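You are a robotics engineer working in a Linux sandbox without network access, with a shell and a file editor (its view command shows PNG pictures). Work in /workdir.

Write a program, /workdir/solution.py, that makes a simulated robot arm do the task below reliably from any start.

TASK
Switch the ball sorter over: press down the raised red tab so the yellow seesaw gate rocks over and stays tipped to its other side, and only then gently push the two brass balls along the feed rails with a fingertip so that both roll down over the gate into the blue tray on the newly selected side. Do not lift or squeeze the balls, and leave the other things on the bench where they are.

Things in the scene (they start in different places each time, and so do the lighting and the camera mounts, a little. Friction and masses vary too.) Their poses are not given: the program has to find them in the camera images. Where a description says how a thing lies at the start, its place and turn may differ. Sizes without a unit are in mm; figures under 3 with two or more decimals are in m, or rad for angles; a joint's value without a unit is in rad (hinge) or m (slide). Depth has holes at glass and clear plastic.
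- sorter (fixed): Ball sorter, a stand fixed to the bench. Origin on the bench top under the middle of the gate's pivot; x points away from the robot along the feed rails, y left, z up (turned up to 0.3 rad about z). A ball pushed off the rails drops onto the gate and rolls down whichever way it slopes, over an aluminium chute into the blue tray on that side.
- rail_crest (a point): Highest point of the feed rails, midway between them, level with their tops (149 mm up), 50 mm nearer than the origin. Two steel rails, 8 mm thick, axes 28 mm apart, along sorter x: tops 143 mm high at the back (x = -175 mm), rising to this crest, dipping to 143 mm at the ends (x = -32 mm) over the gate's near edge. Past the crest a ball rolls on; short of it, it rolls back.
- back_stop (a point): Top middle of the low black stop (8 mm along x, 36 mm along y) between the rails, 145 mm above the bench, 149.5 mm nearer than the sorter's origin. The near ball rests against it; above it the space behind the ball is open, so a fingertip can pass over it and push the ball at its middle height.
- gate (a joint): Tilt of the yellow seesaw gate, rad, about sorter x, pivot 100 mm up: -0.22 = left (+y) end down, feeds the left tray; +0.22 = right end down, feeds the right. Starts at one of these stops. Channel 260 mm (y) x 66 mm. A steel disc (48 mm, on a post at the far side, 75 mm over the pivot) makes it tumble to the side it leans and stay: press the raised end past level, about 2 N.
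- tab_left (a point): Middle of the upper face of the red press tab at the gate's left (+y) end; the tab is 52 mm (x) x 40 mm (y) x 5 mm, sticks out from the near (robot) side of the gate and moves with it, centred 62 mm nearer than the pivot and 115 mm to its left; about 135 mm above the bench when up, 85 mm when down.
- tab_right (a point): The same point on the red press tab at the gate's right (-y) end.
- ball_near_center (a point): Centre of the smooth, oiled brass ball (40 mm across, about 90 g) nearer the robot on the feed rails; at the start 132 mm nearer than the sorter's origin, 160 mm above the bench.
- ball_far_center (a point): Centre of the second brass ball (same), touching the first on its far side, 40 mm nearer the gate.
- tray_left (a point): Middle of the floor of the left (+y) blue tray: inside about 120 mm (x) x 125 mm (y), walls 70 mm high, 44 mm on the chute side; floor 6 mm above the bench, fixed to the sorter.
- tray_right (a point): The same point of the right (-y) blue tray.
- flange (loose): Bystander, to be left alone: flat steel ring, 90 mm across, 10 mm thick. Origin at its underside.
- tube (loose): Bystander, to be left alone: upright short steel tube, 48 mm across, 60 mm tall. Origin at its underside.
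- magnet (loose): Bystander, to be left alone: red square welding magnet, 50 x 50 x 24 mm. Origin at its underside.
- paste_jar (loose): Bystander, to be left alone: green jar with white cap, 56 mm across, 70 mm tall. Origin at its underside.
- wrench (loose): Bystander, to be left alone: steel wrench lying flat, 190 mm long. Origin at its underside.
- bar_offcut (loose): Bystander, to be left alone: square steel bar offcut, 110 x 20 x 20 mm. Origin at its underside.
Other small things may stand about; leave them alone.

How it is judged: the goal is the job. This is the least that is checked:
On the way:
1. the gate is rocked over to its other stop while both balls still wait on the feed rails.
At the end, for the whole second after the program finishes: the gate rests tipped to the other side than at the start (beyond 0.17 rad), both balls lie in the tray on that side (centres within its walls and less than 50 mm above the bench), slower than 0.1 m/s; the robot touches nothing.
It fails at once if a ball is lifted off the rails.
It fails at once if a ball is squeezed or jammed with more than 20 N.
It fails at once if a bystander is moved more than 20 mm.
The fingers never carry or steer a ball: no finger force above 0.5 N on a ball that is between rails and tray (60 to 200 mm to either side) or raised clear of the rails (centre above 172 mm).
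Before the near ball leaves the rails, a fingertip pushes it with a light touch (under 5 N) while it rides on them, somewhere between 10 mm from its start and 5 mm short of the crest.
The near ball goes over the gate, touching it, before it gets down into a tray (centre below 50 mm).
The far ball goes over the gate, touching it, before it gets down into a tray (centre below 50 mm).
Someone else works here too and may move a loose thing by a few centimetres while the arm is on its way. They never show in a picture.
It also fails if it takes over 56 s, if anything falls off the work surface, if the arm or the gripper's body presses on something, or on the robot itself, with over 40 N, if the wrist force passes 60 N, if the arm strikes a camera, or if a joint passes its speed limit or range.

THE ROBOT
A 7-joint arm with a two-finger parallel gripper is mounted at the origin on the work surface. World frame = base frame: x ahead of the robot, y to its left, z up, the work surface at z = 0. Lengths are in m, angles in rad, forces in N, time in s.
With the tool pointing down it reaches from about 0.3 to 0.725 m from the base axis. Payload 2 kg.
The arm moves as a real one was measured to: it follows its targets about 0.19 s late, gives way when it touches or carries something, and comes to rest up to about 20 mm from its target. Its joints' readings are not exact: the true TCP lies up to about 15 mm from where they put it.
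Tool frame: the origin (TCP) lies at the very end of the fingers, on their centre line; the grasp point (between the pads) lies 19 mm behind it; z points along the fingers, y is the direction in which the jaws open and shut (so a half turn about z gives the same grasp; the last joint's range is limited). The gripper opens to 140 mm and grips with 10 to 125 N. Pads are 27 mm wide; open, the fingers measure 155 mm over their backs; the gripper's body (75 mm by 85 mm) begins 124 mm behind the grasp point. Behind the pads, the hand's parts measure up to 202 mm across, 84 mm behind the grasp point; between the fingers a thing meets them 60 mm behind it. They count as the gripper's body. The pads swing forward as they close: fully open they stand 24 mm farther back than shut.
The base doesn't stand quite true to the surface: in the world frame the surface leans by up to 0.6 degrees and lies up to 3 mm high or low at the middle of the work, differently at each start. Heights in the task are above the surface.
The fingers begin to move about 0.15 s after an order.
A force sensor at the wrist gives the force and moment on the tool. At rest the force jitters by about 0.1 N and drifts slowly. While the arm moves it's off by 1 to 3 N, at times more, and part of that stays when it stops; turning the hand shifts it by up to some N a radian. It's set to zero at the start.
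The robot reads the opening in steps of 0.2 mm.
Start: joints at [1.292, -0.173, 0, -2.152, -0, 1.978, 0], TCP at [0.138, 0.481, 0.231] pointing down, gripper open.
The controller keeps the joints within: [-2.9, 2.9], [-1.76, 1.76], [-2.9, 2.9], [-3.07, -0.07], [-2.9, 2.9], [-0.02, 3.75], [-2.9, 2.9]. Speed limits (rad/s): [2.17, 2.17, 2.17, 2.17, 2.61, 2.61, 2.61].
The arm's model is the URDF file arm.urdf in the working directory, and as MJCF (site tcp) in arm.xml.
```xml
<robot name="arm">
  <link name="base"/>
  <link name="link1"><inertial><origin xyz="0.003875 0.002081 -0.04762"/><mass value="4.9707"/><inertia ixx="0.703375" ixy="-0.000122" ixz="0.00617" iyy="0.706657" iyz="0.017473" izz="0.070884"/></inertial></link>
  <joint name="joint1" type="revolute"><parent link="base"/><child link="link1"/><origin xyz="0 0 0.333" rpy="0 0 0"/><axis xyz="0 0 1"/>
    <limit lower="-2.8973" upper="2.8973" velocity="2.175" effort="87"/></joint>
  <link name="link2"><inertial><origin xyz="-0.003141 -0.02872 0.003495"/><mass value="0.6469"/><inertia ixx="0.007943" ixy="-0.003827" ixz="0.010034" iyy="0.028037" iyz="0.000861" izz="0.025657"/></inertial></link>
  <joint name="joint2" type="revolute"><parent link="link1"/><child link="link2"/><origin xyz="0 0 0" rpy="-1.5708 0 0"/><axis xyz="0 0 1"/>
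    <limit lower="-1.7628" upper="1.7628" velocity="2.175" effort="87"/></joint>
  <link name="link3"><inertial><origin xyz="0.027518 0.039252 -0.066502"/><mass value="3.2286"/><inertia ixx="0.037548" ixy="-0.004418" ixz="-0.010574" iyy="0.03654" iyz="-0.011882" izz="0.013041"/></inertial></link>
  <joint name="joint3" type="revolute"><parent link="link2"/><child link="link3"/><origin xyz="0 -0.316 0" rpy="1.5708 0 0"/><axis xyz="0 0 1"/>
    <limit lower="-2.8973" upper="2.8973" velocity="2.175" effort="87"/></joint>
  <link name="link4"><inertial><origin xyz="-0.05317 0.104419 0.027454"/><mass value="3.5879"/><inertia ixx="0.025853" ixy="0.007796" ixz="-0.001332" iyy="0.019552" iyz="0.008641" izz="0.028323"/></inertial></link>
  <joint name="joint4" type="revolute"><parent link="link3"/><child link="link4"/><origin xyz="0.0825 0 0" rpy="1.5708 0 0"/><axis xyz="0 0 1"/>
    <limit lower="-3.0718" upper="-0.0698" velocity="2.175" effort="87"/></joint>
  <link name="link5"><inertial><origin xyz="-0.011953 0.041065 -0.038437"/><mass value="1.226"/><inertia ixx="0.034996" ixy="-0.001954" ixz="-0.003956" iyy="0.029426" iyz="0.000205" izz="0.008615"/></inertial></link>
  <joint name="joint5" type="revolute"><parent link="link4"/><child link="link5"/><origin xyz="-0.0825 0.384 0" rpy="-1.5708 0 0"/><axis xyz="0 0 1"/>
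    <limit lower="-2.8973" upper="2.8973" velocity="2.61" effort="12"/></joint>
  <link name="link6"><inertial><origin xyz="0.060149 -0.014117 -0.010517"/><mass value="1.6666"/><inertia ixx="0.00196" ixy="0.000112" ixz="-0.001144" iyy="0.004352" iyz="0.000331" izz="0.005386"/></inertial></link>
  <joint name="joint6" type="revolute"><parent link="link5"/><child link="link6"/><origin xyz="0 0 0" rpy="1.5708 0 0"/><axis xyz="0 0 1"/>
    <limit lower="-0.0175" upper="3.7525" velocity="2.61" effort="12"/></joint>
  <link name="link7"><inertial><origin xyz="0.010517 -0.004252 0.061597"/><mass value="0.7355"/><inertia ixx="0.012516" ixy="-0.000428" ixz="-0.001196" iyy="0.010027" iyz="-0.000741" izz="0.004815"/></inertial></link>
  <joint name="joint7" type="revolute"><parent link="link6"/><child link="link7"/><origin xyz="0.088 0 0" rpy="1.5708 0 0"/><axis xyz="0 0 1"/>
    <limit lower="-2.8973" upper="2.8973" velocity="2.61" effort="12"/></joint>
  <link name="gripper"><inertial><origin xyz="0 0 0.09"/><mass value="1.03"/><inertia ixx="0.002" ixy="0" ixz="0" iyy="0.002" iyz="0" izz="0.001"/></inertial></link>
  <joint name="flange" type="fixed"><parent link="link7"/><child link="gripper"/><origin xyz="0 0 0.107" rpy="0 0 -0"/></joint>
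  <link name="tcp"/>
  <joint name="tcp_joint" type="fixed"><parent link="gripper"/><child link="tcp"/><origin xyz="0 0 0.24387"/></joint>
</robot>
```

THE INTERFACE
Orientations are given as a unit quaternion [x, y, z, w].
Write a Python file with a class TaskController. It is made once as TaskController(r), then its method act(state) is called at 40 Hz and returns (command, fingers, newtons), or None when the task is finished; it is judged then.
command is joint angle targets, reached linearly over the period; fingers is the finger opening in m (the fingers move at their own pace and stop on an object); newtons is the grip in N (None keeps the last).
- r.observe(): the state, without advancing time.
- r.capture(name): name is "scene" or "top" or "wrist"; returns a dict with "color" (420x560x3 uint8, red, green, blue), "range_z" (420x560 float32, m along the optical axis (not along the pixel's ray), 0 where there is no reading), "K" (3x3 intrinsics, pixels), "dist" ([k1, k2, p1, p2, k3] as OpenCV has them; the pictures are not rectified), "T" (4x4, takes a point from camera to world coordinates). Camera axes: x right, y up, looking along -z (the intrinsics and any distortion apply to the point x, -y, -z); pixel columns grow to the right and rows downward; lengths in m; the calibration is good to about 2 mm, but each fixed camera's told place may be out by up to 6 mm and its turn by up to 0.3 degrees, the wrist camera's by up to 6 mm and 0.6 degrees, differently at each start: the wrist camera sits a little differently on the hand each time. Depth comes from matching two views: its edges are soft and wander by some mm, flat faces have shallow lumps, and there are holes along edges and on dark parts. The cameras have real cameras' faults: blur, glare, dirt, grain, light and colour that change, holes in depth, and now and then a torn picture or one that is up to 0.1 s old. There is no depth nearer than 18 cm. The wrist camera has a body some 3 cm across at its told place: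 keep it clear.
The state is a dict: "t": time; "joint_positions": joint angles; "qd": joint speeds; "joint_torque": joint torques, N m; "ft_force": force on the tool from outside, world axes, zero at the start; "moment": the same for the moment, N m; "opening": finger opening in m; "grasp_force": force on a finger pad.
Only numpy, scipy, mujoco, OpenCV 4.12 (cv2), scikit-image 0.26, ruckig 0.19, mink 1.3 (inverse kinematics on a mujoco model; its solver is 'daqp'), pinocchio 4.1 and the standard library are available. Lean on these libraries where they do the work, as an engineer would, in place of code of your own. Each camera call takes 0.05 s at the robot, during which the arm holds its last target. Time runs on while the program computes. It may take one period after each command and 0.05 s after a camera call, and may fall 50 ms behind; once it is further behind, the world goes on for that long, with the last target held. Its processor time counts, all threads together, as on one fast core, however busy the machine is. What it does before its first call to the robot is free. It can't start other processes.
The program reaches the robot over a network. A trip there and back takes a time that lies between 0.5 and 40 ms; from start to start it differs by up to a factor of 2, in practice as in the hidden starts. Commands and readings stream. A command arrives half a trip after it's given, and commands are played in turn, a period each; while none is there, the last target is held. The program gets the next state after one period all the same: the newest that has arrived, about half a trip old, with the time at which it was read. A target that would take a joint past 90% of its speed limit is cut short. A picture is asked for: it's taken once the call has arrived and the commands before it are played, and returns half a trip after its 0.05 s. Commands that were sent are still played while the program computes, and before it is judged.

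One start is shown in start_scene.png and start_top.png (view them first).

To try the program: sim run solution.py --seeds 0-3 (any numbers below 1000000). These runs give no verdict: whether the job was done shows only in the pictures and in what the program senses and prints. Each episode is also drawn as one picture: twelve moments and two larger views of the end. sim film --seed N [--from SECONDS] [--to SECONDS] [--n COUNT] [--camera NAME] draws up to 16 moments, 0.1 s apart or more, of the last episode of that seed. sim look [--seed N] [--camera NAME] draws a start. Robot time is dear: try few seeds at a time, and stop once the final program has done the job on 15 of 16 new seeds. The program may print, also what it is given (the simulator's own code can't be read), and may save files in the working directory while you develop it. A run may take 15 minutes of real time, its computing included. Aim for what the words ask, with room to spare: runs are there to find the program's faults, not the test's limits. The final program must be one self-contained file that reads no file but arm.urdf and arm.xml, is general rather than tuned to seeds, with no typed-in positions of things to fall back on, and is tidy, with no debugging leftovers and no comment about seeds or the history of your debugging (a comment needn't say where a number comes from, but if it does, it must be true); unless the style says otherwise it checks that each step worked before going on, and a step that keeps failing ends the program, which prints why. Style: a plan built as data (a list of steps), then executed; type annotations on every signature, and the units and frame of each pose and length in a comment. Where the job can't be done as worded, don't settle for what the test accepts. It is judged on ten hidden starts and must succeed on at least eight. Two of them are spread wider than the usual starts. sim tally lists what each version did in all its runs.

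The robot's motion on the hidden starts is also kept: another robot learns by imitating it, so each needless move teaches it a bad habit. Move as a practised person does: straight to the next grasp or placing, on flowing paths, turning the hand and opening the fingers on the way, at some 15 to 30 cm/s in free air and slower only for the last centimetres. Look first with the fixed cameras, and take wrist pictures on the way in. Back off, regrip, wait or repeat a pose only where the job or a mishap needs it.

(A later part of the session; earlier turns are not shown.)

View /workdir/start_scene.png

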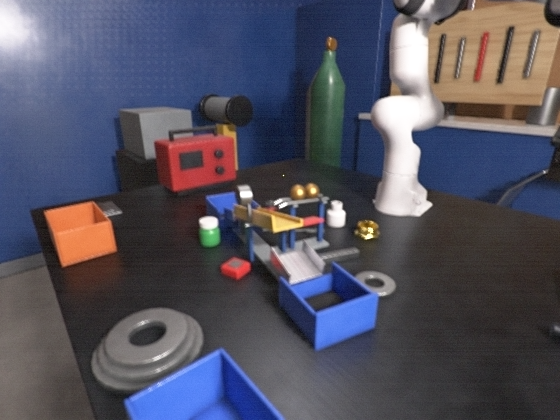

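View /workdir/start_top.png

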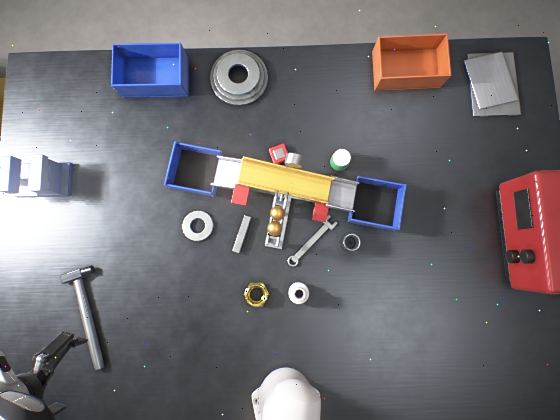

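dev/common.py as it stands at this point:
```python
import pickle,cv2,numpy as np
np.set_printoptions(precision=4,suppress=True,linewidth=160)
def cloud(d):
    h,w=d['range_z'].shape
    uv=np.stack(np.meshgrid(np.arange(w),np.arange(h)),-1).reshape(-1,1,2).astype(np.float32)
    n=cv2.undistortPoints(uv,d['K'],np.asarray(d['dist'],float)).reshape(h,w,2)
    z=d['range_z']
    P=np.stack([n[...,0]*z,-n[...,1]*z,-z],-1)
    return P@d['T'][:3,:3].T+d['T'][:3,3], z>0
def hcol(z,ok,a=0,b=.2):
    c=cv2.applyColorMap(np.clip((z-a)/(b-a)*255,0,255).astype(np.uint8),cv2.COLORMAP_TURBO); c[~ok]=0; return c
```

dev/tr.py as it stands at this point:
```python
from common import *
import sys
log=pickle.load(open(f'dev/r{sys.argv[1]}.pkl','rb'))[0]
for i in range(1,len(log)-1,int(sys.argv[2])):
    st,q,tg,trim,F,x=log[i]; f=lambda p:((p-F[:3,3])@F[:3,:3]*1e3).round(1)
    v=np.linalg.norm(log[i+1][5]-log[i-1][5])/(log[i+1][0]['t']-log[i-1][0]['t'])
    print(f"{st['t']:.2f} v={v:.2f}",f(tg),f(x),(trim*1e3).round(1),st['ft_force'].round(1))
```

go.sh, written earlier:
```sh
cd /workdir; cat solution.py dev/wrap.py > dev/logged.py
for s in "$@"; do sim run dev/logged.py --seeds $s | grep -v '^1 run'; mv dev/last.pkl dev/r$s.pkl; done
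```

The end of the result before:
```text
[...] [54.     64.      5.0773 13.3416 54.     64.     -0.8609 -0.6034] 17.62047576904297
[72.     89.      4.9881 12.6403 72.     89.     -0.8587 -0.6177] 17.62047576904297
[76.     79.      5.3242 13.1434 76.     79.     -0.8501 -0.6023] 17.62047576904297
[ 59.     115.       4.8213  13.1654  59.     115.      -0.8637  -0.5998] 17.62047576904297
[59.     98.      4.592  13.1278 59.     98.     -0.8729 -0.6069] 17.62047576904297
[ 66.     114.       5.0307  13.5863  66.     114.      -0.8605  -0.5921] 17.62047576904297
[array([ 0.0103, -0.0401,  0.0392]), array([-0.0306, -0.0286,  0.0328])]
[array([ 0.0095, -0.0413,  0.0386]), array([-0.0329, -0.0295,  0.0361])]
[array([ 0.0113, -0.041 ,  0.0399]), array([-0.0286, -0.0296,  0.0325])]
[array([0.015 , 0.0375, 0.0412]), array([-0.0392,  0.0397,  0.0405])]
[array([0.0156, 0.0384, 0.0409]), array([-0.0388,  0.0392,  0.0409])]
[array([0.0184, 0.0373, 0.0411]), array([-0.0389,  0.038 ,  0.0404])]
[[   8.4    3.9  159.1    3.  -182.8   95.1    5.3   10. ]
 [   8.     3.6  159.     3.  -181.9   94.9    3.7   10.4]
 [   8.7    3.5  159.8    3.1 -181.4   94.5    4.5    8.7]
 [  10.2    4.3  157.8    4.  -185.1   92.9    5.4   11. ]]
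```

```bash
cd /workdir; cat > dev/sum.py <<'E'
from common import *
import sys
for sd in sys.argv[1:]:
    log,pics,F0,side,M=pickle.load(open(f'dev/r{sd}.pkl','rb')); F=log[-1][4]
    t=np.array([l[0]['t'] for l in log]); x=(np.array([l[5] for l in log])-F[:3,3])@F[:3,:3]*1e3; f=np.array([l[0]['ft_force'] for l in log]); k=x[:,2].argmin()
    p=(np.arange(len(t))>k)&(abs(x[:,1])<30); lo=p&(x[:,2]<172); b=lo&(x[:,0]<-140); cr=lo&(x[:,0]>-80)&(x[:,0]<-66); pr=x[:,2]<138
    print(sd,'press z',x[k].round(1),'xy dev',abs(x[pr,:2]-[-64,113*side]).max(0).round(1),'| stop z',x[b,2].min().round(1),'crest z',x[cr,2].min().round(1),'y',abs(x[lo,1]).max().round(1),'x end',x[lo,0].max().round(1),'x min',x[p,0].min().round(1),'| push dF',np.linalg.norm(f[lo]-np.median(f[lo],0),axis=1).max().round(1),'gaps',np.diff(t)[np.diff(t)>.04].round(2))
E
bash dev/go.sh 2 5 6 7; python dev/sum.py 0 1 2 5 6 7; python dev/tr.py 5 4
```

```text
seed 2: ran (12.12 s)
  peaks (forces smoothed over 0.04 s; joint_speed as a share of its limit): {'wrist_N': 1.76, 'joint_speed': 0.34}
  printed:
    look t=2.74 n=3 raised=1 loaded=True dyaw=0.012 shift [ 1.6 -1.1 -0.4] tip [[ 4.1 -1.2 -2.1]] 1
    look t=6.03 n=4 raised=-1 loaded=True dyaw=0.012 shift [ 2.2 -3.4 -0.8] tip [[ 4.  -1.4 -2.4]] 2
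    look t=10.07 n=5 raised=-1 loaded=False dyaw=0.016 shift [ 2.3 -2.2  0.1] tip [[ 4.  -1.4 -2.4]] 2
    Done: the gate is switched and both balls rest in the tray.
    sorter [ 0.556 -0.142  0.   ] -0.25 1
seed 2 drawn, picture: /workdir/pics/film_12_2.png
seed 5: ran (12.32 s, 0.05 s of it while the program computed)
  peaks (forces smoothed over 0.04 s; joint_speed as a share of its limit): {'wrist_N': 1.72, 'joint_speed': 0.34}
  printed:
    look t=2.64 n=3 raised=-1 loaded=False dyaw=-0.000 shift [ 2.2 -9.   6.7] tip [] 0
    look t=5.93 n=4 raised=1 loaded=True dyaw=-0.001 shift [ 2.7 -8.8  6.5] tip [] 0
    look t=10.22 n=5 raised=1 loaded=False dyaw=0.003 shift [ 2.2 -9.7  7.3] tip [] 0
    Done: the gate is switched and both balls rest in the tray.
    sorter [ 0.581  0.119 -0.003] -0.12 -1
seed 5 drawn, picture: /workdir/pics/film_13_5.png
seed 6: ran (11.76 s, 0.05 s of it while the program computed)
  peaks (forces smoothed over 0.04 s; joint_speed as a share of its limit): {'wrist_N': 2.16, 'joint_speed': 0.31}
  printed:
    look t=2.27 n=3 raised=1 loaded=True dyaw=0.003 shift [7.5 3.  4.2] tip [[-0.3 -2.  -8.8]] 1
    look t=5.53 n=4 raised=-1 loaded=True dyaw=0.010 shift [7.4 0.9 3.5] tip [[-0.1 -3.7 -8.2]] 2
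    look t=9.62 n=5 raised=-1 loaded=False dyaw=0.010 shift [7.  0.2 4.2] tip [[-0.1 -3.7 -8.2]] 2
    Done: the gate is switched and both balls rest in the tray.
    sorter [0.581 0.029 0.001] -0.07 1
seed 6 drawn, picture: /workdir/pics/film_14_6.png
seed 7: ran (12.27 s)
  peaks (forces smoothed over 0.04 s; joint_speed as a share of its limit): {'wrist_N': 2.05, 'joint_speed': 0.33}
  printed:
    look t=2.70 n=3 raised=-1 loaded=False dyaw=0.011 shift [ 8.3 -2.7  4.5] tip [[ 0.2  1.1 -5. ]] 1
    look t=5.98 n=4 raised=1 loaded=True dyaw=0.011 shift [ 9.1 -2.1  5.2] tip [[ 0.2  0.1 -3.1]] 2
    look t=10.20 n=5 raised=1 loaded=False dyaw=0.014 shift [ 8.6 -3.3  5.6] tip [[ 0.2  0.1 -3.1]] 2
    Done: the gate is switched and both balls rest in the tray.
    sorter [0.616 0.112 0.001] -0.16 -1
seed 7 drawn, picture: /workdir/pics/film_15_7.png
0 press z [-64.7 113.5  91. ] xy dev [8.  3.2] | stop z 151.1 crest z 160.3 y 5.1 x end -56.8 x min -192.5 | push dF 1.3 gaps [0.14 0.08 0.09 0.15 0.09 0.09 0.08 0.08 0.08 0.09 0.09]
1 press z [ -65.6 -111.4   90.3] xy dev [8.3 5.1] | stop z 151.6 crest z 160.8 y 6.7 x end -58.1 x min -193.2 | push dF 2.0 gaps [0.14 0.09 0.09 0.15 0.09 0.09 0.09 0.09 0.09 0.09 0.09]
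2 press z [-66.  114.5  93.8] xy dev [14.2  3.1] | stop z 160.1 crest z 159.5 y 1.7 x end -58.6 x min -183.3 | push dF 1.6 gaps [0.14 0.08 0.09 0.21 0.14]
5 press z [ -64.9 -112.4   93.1] xy dev [14.9  7.3] | stop z 159.7 crest z 160.5 y 2.8 x end -58.3 x min -180.7 | push dF 1.5 gaps [0.19 0.09 0.09 0.22 0.16]
6 press z [-64.3 115.8  94.1] xy dev [12.1  4. ] | stop z 160.2 crest z 160.1 y 2.6 x end -58.5 x min -183.0 | push dF 1.5 gaps [0.19 0.09 0.09 0.21 0.15]
7 press z [ -64.6 -111.8   92.8] xy dev [13.7  7.6] | stop z 159.2 crest z 161.2 y 2.1 x end -59.3 x min -180.9 | push dF 1.4 gaps [0.15 0.08 0.09 0.21 0.15]
0.19 v=0.00 [-485.3  304.8  226.9] [-485.7  305.2  226.9] [-0.  0. -0.] [ 0.1 -0.   0. ]
0.29 v=0.01 [-482.4  301.9  227.1] [-485.7  305.1  226.8] [0. 0. 0.] [0.1 0.1 0.5]
0.39 v=0.03 [-476.8  296.3  227.4] [-485.6  304.   225.6] [0.  0.1 0.2] [-0.2  0.3  0.3]
0.49 v=0.04 [-468.6  288.3  227.9] [-484.2  301.7  223.5] [0.2 0.3 0.7] [-0.5  0.8 -0.4]
0.59 v=0.07 [-458.2  277.9  228.5] [-479.7  298.9  221.6] [0.4 0.3 1.7] [-0.9  0.6 -0.7]
0.69 v=0.12 [-445.7  265.6  229.1] [-471.6  294.3  221.1] [ 0.5 -0.1  3. ] [-0.   0.2 -0.3]
0.79 v=0.16 [-431.4  251.3  229.8] [-460.2  286.9  222.1] [ 0.1 -1.   4.2] [ 0.   1.  -0.5]
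0.89 v=0.19 [-415.4  235.5  230.6] [-446.8  276.2  224. ] [-0.7 -2.   5.3] [ 0.4  1.1 -0.4]
0.99 v=0.22 [-398.   218.3  231.3] [-432.5  261.7  226.1] [-1.7 -2.9  6.1] [-1.3  1.4  1.1]
1.09 v=0.24 [-379.4  199.8  232. ] [-417.8  243.8  228. ] [-2.7 -3.4  6.6] [-1.4  0.1  1. ]
1.19 v=0.25 [-359.8  180.4  232.7] [-402.1  224.8  229.5] [-3.4 -3.3  7. ] [-1.2  0.8  0.8]
1.29 v=0.26 [-339.4  160.2  233.3] [-385.   205.5  230.7] [-3.8 -3.   7.2] [-0.1  0.6  0.3]
1.39 v=0.27 [-318.5  139.4  233.8] [-366.4  186.1  231.6] [-4.1 -2.4  7.4] [ 0.2 -1.2  0.3]
1.49 v=0.29 [-297.2  118.3  234.2] [-346.6  166.2  232.1] [-4.4 -1.9  7.5] [-0.3 -0.3  0.3]
1.59 v=0.29 [-275.8   97.1  234.4] [-326.1  145.7  232.5] [-4.6 -1.4  7.7] [0.2 0.8 0.2]
1.69 v=0.30 [-254.5   75.9  234.4] [-305.3  124.8  232.9] [-4.8 -0.8  8. ] [-0.  -0.1 -0.1]
1.79 v=0.30 [-233.5   55.1  234.3] [-284.2  103.7  233.5] [-4.9 -0.3  8.1] [-1.  -2.  -0.2]
1.89 v=0.30 [-213.    34.7  233.9] [-263.4   82.5  234. ] [-4.9  0.2  8.2] [-0.1 -0.2 -0.1]
1.99 v=0.29 [-193.2   15.1  233.3] [-243.7   60.8  235.1] [-4.7  0.8  8.2] [ 0.3 -0.4  0.8]
2.09 v=0.28 [-174.3   -3.6  232.3] [-223.8   40.2  237.2] [-4.3  1.4  7.8] [ 0.8 -0.4  1.2]
2.19 v=0.27 [-156.7  -21.1  231.1] [-204.    20.7  238.6] [-3.8  2.   6.9] [-0.3 -0.4  0.4]
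2.29 v=0.26 [-140.4  -37.3  229.6] [-185.     2.3  237.9] [-3.3  2.5  5.8] [-0.4 -0.8  1. ]
2.39 v=0.25 [-125.7  -51.8  227.7] [-167.   -15.1  235.3] [-2.8  2.8  4.9] [-1.1 -1.3  0.4]
2.49 v=0.23 [-112.8  -64.6  225.4] [-150.1  -31.4  231.8] [-2.3  3.1  4.5] [-0.  -1.3  0.1]
2.59 v=0.21 [-101.9  -75.4  222.7] [-134.5  -46.4  228.6] [-1.8  3.2  4.3] [ 0.2 -0.6  0.7]
2.76 v=0.15 [-96.  -76.  211.7] [-115.7  -58.7  217.4] [-1.2  3.1  4.3] [ 0.6 -1.4 -0.1]
2.86 v=0.10 [-87.6 -85.  203.6] [-106.9  -67.   215.1] [-0.5  2.8  4.3] [-0.5 -0.4 -0.1]
2.96 v=0.11 [-80.2 -93.4 192.8] [-99.2 -73.3 212.4] [-0.2  2.7  4.5] [ 0.4 -0.3  0.7]
3.06 v=0.13 [ -73.9 -100.8  180.6] [-91.4 -80.7 207.1] [-0.2  2.5  4.4] [ 0.1 -0.6  0.9]
3.16 v=0.15 [ -68.9 -106.8  168.4] [-85.1 -89.2 197.6] [0.  2.4 4.2] [-0.2 -1.6  1.4]
3.26 v=0.17 [ -65.6 -111.   157.3] [-79.8 -97.7 184.4] [0.5 2.3 4.3] [-0.9 -0.5  1.7]
3.36 v=0.17 [ -64.1 -112.9  148.6] [ -74.9 -104.9  169.4] [1.2 2.3 4.9] [ 0.5 -0.3  0.2]
3.46 v=0.13 [ -64.  -113.   142.4] [ -71.  -110.   155.5] [2.  2.5 6. ] [-1.  -1.1 -0.8]
3.56 v=0.08 [ -64.  -113.   135.8] [ -68.3 -112.4  145.3] [2.7 2.5 7.5] [ 0.4 -1.2 -0.5]
3.66 v=0.04 [ -64.  -113.   129.1] [ -66.9 -112.6  139.4] [3.3 2.5 8.9] [-0.2  0.5 -0.7]
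3.76 v=0.03 [ -64.  -113.   122.3] [ -66.1 -112.6  136.4] [3.7 2.4 9.6] [-0.3 -1.3  1.1]
3.86 v=0.04 [ -64.  -113.   115.8] [ -65.7 -112.6  133.2] [4.  2.3 9.6] [-0.1 -0.6  0.9]
3.96 v=0.06 [ -64.  -113.   109.7] [ -65.4 -112.6  128. ] [4.3 2.2 9.1] [-0.2 -0.5  1.2]
4.06 v=0.08 [ -64.  -113.   104.3] [ -65.2 -112.7  120.7] [4.6 2.1 8.6] [ 0.1 -0.6  1.3]
4.16 v=0.08 [ -64.  -113.    99.6] [ -65.2 -112.8  112.4] [4.8 2.  8.5] [-0.2 -0.6 -0.3]
4.26 v=0.07 [ -64.  -113.    96.1] [ -65.4 -112.9  104.9] [5.  1.9 8.7] [0.3 0.2 0.1]
4.36 v=0.05 [ -64.  -113.    93.8] [ -65.5 -113.    99.1] [5.3 1.9 9.2] [ 0.3 -0.3  0.1]
4.46 v=0.02 [ -64. -113.   93.] [ -65.2 -113.1   95.7] [5.6 1.9 9.7] [0.2 0.3 0.3]
4.56 v=0.01 [ -65.  -112.9   96.7] [ -64.8 -113.    94.1] [ 5.8  1.9 10. ] [ 0.1 -0.4  0. ]
4.66 v=0.00 [ -68.  -112.4  106.4] [ -64.7 -113.    93.7] [ 5.9  1.8 10. ] [ 0.5 -0.5  0.7]
4.76 v=0.02 [ -73.1 -111.   120.2] [ -64.5 -113.    94.3] [ 6.   1.8 10.2] [ 0.1 -0.2 -0.4]
4.86 v=0.07 [ -80.2 -108.4  136.2] [ -64.7 -112.3   98.3] [ 5.7  1.9 10.9] [-0.1 -0.1 -0.8]
4.96 v=0.14 [ -89.4 -104.2  152.4] [ -68.5 -110.9  108.1] [ 5.1  1.8 12.2] [-0.2 -0.  -1.4]
5.06 v=0.20 [-100.8  -98.   166.9] [ -74.9 -108.2  124. ] [ 4.6  1.7 13.5] [ 0.4  0.1 -0.8]
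5.16 v=0.23 [-113.8  -89.   178.3] [ -83.  -104.2  144. ] [ 4.   1.5 14.1] [ 1.6 -0.8  0.7]
5.26 v=0.23 [-126.6  -77.1  187.5] [-92.4 -98.3 164.3] [ 3.3  1.2 13.8] [ 0.7 -0.9  0.8]
5.36 v=0.20 [-138.9  -63.2  194.4] [-103.3  -89.9  180.6] [ 2.3  0.9 12.5] [ 0.4 -0.3  0.6]
5.46 v=0.20 [-150.3  -48.4  199.2] [-116.5  -78.8  190.6] [ 1.2  0.4 10.9] [ 0.2 -0.4 -0.2]
5.56 v=0.20 [-160.2  -33.8  202.1] [-130.8  -65.4  195.6] [ 0.4 -0.1  9.7] [ 0.6 -0.9 -0. ]
5.66 v=0.19 [-168.2  -20.5  203. ] [-144.6  -51.1  198. ] [ 0.  -0.8  9.2] [-1.  -0.7 -0.4]
5.76 v=0.17 [-174.    -9.6  202.3] [-156.2  -36.9  199.9] [ 0.  -1.4  9.2] [-0.6  0.1  0.1]
5.86 v=0.14 [-177.1   -2.1  199.8] [-165.1  -24.   201.6] [ 0.1 -2.   9.3] [-0.6 -0.3  1. ]
6.03 v=0.09 [-178.     1.   195.9] [-174.5   -7.8  202.4] [ 0.1 -2.3  9.3] [-0.1  0.2  0.3]
6.12 v=0.04 [-178.3    2.5  189.9] [-178.5   -3.6  200.4] [ 0.2 -2.1  8.9] [-0.2  0.4 -0. ]
6.22 v=0.04 [-178.6    2.9  182.8] [-180.5   -2.1  197.4] [ 0.7 -1.7  8.7] [-0.4 -0.3  0.4]
6.33 v=0.06 [-178.8    2.5  175.3] [-181.    -1.2  192.6] [ 1.4 -1.2  8.6] [-0.8 -0.3  0.5]
6.42 v=0.07 [-178.4    1.6  168.5] [-180.9   -0.6  185.9] [ 2.  -0.7  8.5] [-0.1 -0.1 -0.1]
6.53 v=0.08 [-177.3    0.7  163.1] [-180.4   -0.4  178.2] [ 2.4 -0.1  8.5] [ 0.4 -0.6 -0.4]
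6.62 v=0.07 [-175.1    0.1  159.9] [-180.1   -0.3  170.6] [2.8 0.3 8.6] [ 0.4 -0.1 -0.3]
6.72 v=0.05 [-171.7   -0.   159.5] [-179.5   -0.1  164.3] [3.2 0.6 8.8] [-0.5 -1.   0. ]
6.83 v=0.05 [-168.1   -0.   159.5] [-176.5    0.9  161.4] [3.5 0.6 9. ] [-0.3 -0.5 -0.8]
6.92 v=0.05 [-164.3   -0.   159.6] [-172.     1.8  162. ] [3.4 0.3 8.8] [-0.4 -0.2 -0.7]
7.03 v=0.04 [-160.3   -0.   159.6] [-167.8    1.7  163.9] [3.  0.  8.1] [ 0.1 -0.3 -0.1]
7.12 v=0.03 [-156.2   -0.   159.7] [-164.2    1.2  165. ] [ 2.6 -0.2  7.1] [-0.6 -0.8  0.5]
7.22 v=0.03 [-152.    -0.   159.8] [-160.9    0.7  164.5] [ 2.4 -0.3  6.1] [-0.4 -0.7  0.3]
7.33 v=0.03 [-147.7   -0.   160. ] [-157.6    0.5  163. ] [ 2.2 -0.4  5.3] [-0.5 -0.5  0.3]
7.42 v=0.04 [-143.3   -0.   160.1] [-154.5    0.3  161.5] [ 2.3 -0.5  4.8] [-0.7 -0.6  0.4]
7.53 v=0.04 [-138.8   -0.   160.2] [-150.9    0.1  160.7] [ 2.5 -0.5  4.6] [-0.8 -0.3  0.1]
7.62 v=0.05 [-134.2   -0.   160.4] [-146.3   -0.   160.5] [ 2.8 -0.6  4.5] [-0.6 -0.7 -0.2]
7.72 v=0.05 [-129.6    0.   160.5] [-141.4   -0.1  160.5] [ 3.  -0.6  4.4] [-0.3 -0.5 -0.2]
7.83 v=0.05 [-124.9    0.   160.7] [-136.6   -0.3  160.5] [ 3.1 -0.5  4.4] [-0.5 -0.5 -0.2]
7.92 v=0.05 [-120.1   -0.   160.8] [-132.    -0.3  160.2] [ 3.2 -0.5  4.4] [-0.3 -0.5 -0.1]
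8.03 v=0.05 [-115.3   -0.   161. ] [-127.4   -0.4  159.9] [ 3.3 -0.4  4.5] [-0.2  0.1  0.2]
8.12 v=0.05 [-110.5   -0.   161.1] [-122.7   -0.3  159.7] [ 3.4 -0.4  4.7] [-0.3 -0.2 -0.1]
8.22 v=0.05 [-105.7   -0.   161.3] [-117.7   -0.2  159.7] [ 3.5 -0.3  4.9] [-0.2 -0.3 -0.3]
8.32 v=0.05 [-100.9   -0.   161.4] [-112.6   -0.1  159.8] [ 3.5 -0.3  5.2] [-0.1 -0.   0.2]
8.43 v=0.05 [-96.   -0.  161.5] [-107.2   -0.   160. ] [ 3.4 -0.3  5.4] [ 0.1 -0.4 -0.6]
8.53 v=0.05 [-91.2   0.  161.7] [-102.     0.   160.2] [ 3.3 -0.3  5.7] [-0.3 -0.3 -0.2]
8.62 v=0.05 [-86.4  -0.  161.8] [-97.1   0.  160.3] [ 3.  -0.3  5.9] [-0.2 -0.1  0.1]
8.72 v=0.04 [-81.7  -0.  161.9] [-92.6  -0.1 160.5] [ 2.9 -0.2  6.1] [ 0.4 -0.4 -0. ]
8.82 v=0.04 [-77.    0.  161.9] [-88.2  -0.2 160.8] [ 2.8 -0.2  6.4] [-0.3 -0.1  0.3]
8.93 v=0.05 [-72.3  -0.  162. ] [-83.7  -0.2 161.1] [ 2.8 -0.2  6.5] [-0.1 -0.3  0.3]
9.03 v=0.05 [-67.8   0.  162. ] [-79.   -0.3 161.4] [ 2.8 -0.1  6.6] [-0.7 -0.2  0.2]
9.12 v=0.05 [-63.4   0.  162.9] [-74.3  -0.3 161.6] [ 2.8 -0.1  6.7] [-0.4  0.3  0.4]
9.22 v=0.05 [-59.9  -0.  169. ] [-69.6  -0.3 161.6] [ 2.8 -0.   6.8] [-0.1 -0.2 -0.3]
9.32 v=0.04 [-57.2  -0.  178.9] [-65.3  -0.4 162.2] [2.8 0.1 6.9] [ 0.3 -0.  -0. ]
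9.43 v=0.07 [-55.4  -0.  190.3] [-61.5  -0.4 165.7] [2.8 0.1 7.1] [-0.4 -0.1 -1.3]
9.53 v=0.12 [-54.2  -0.  200.8] [-57.5  -0.  174.5] [2.7 0.2 7.3] [-0.3 -0.7 -1.1]
9.62 v=0.14 [-53.6  -0.  208.1] [-52.8   1.  186.9] [2.2 0.1 7.3] [ 0.4 -0.2  0.2]
9.72 v=0.11 [-53.5  -0.  210. ] [-49.2   1.9 199.2] [ 1.1 -0.1  6.8] [ 1.2 -0.1  0.4]
9.82 v=0.07 [-53.5  -0.  210. ] [-47.8   2.1 208.2] [-0.1 -0.3  6.1] [-0.1 -0.3  0.9]
9.93 v=0.02 [-53.5  -0.  210. ] [-48.3   1.9 212.2] [-1.3 -0.6  5.3] [-0.3 -0.3  0.5]
10.03 v=0.00 [-53.5  -0.  210. ] [-49.1   1.6 212.8] [-2.3 -0.8  4.6] [-0.1 -0.4  0. ]
10.12 v=0.00 [-53.5  -0.  210. ] [-49.4   1.5 212.7] [-3.2 -1.   4. ] [ 0.1 -0.4 -0.4]
10.22 v=0.00 [-53.2   0.9 209.2] [-49.3   2.3 211.9] [-3.8 -1.1  3.6] [ 0.  -0.4 -0.2]
10.52 v=0.00 [-53.2   0.9 209.2] [-49.6   2.2 211.5] [-3.8 -1.1  3.6] [-0.1 -0.2 -0.2]
10.62 v=0.00 [-53.2   0.9 209.2] [-49.7   2.2 211.4] [-3.8 -1.1  3.6] [ 0.1 -0.3 -0.2]
10.85 v=0.00 [-53.2   0.9 209.2] [-49.7   2.2 211.4] [-3.8 -1.1  3.6] [ 0.1 -0.3 -0.1]
```

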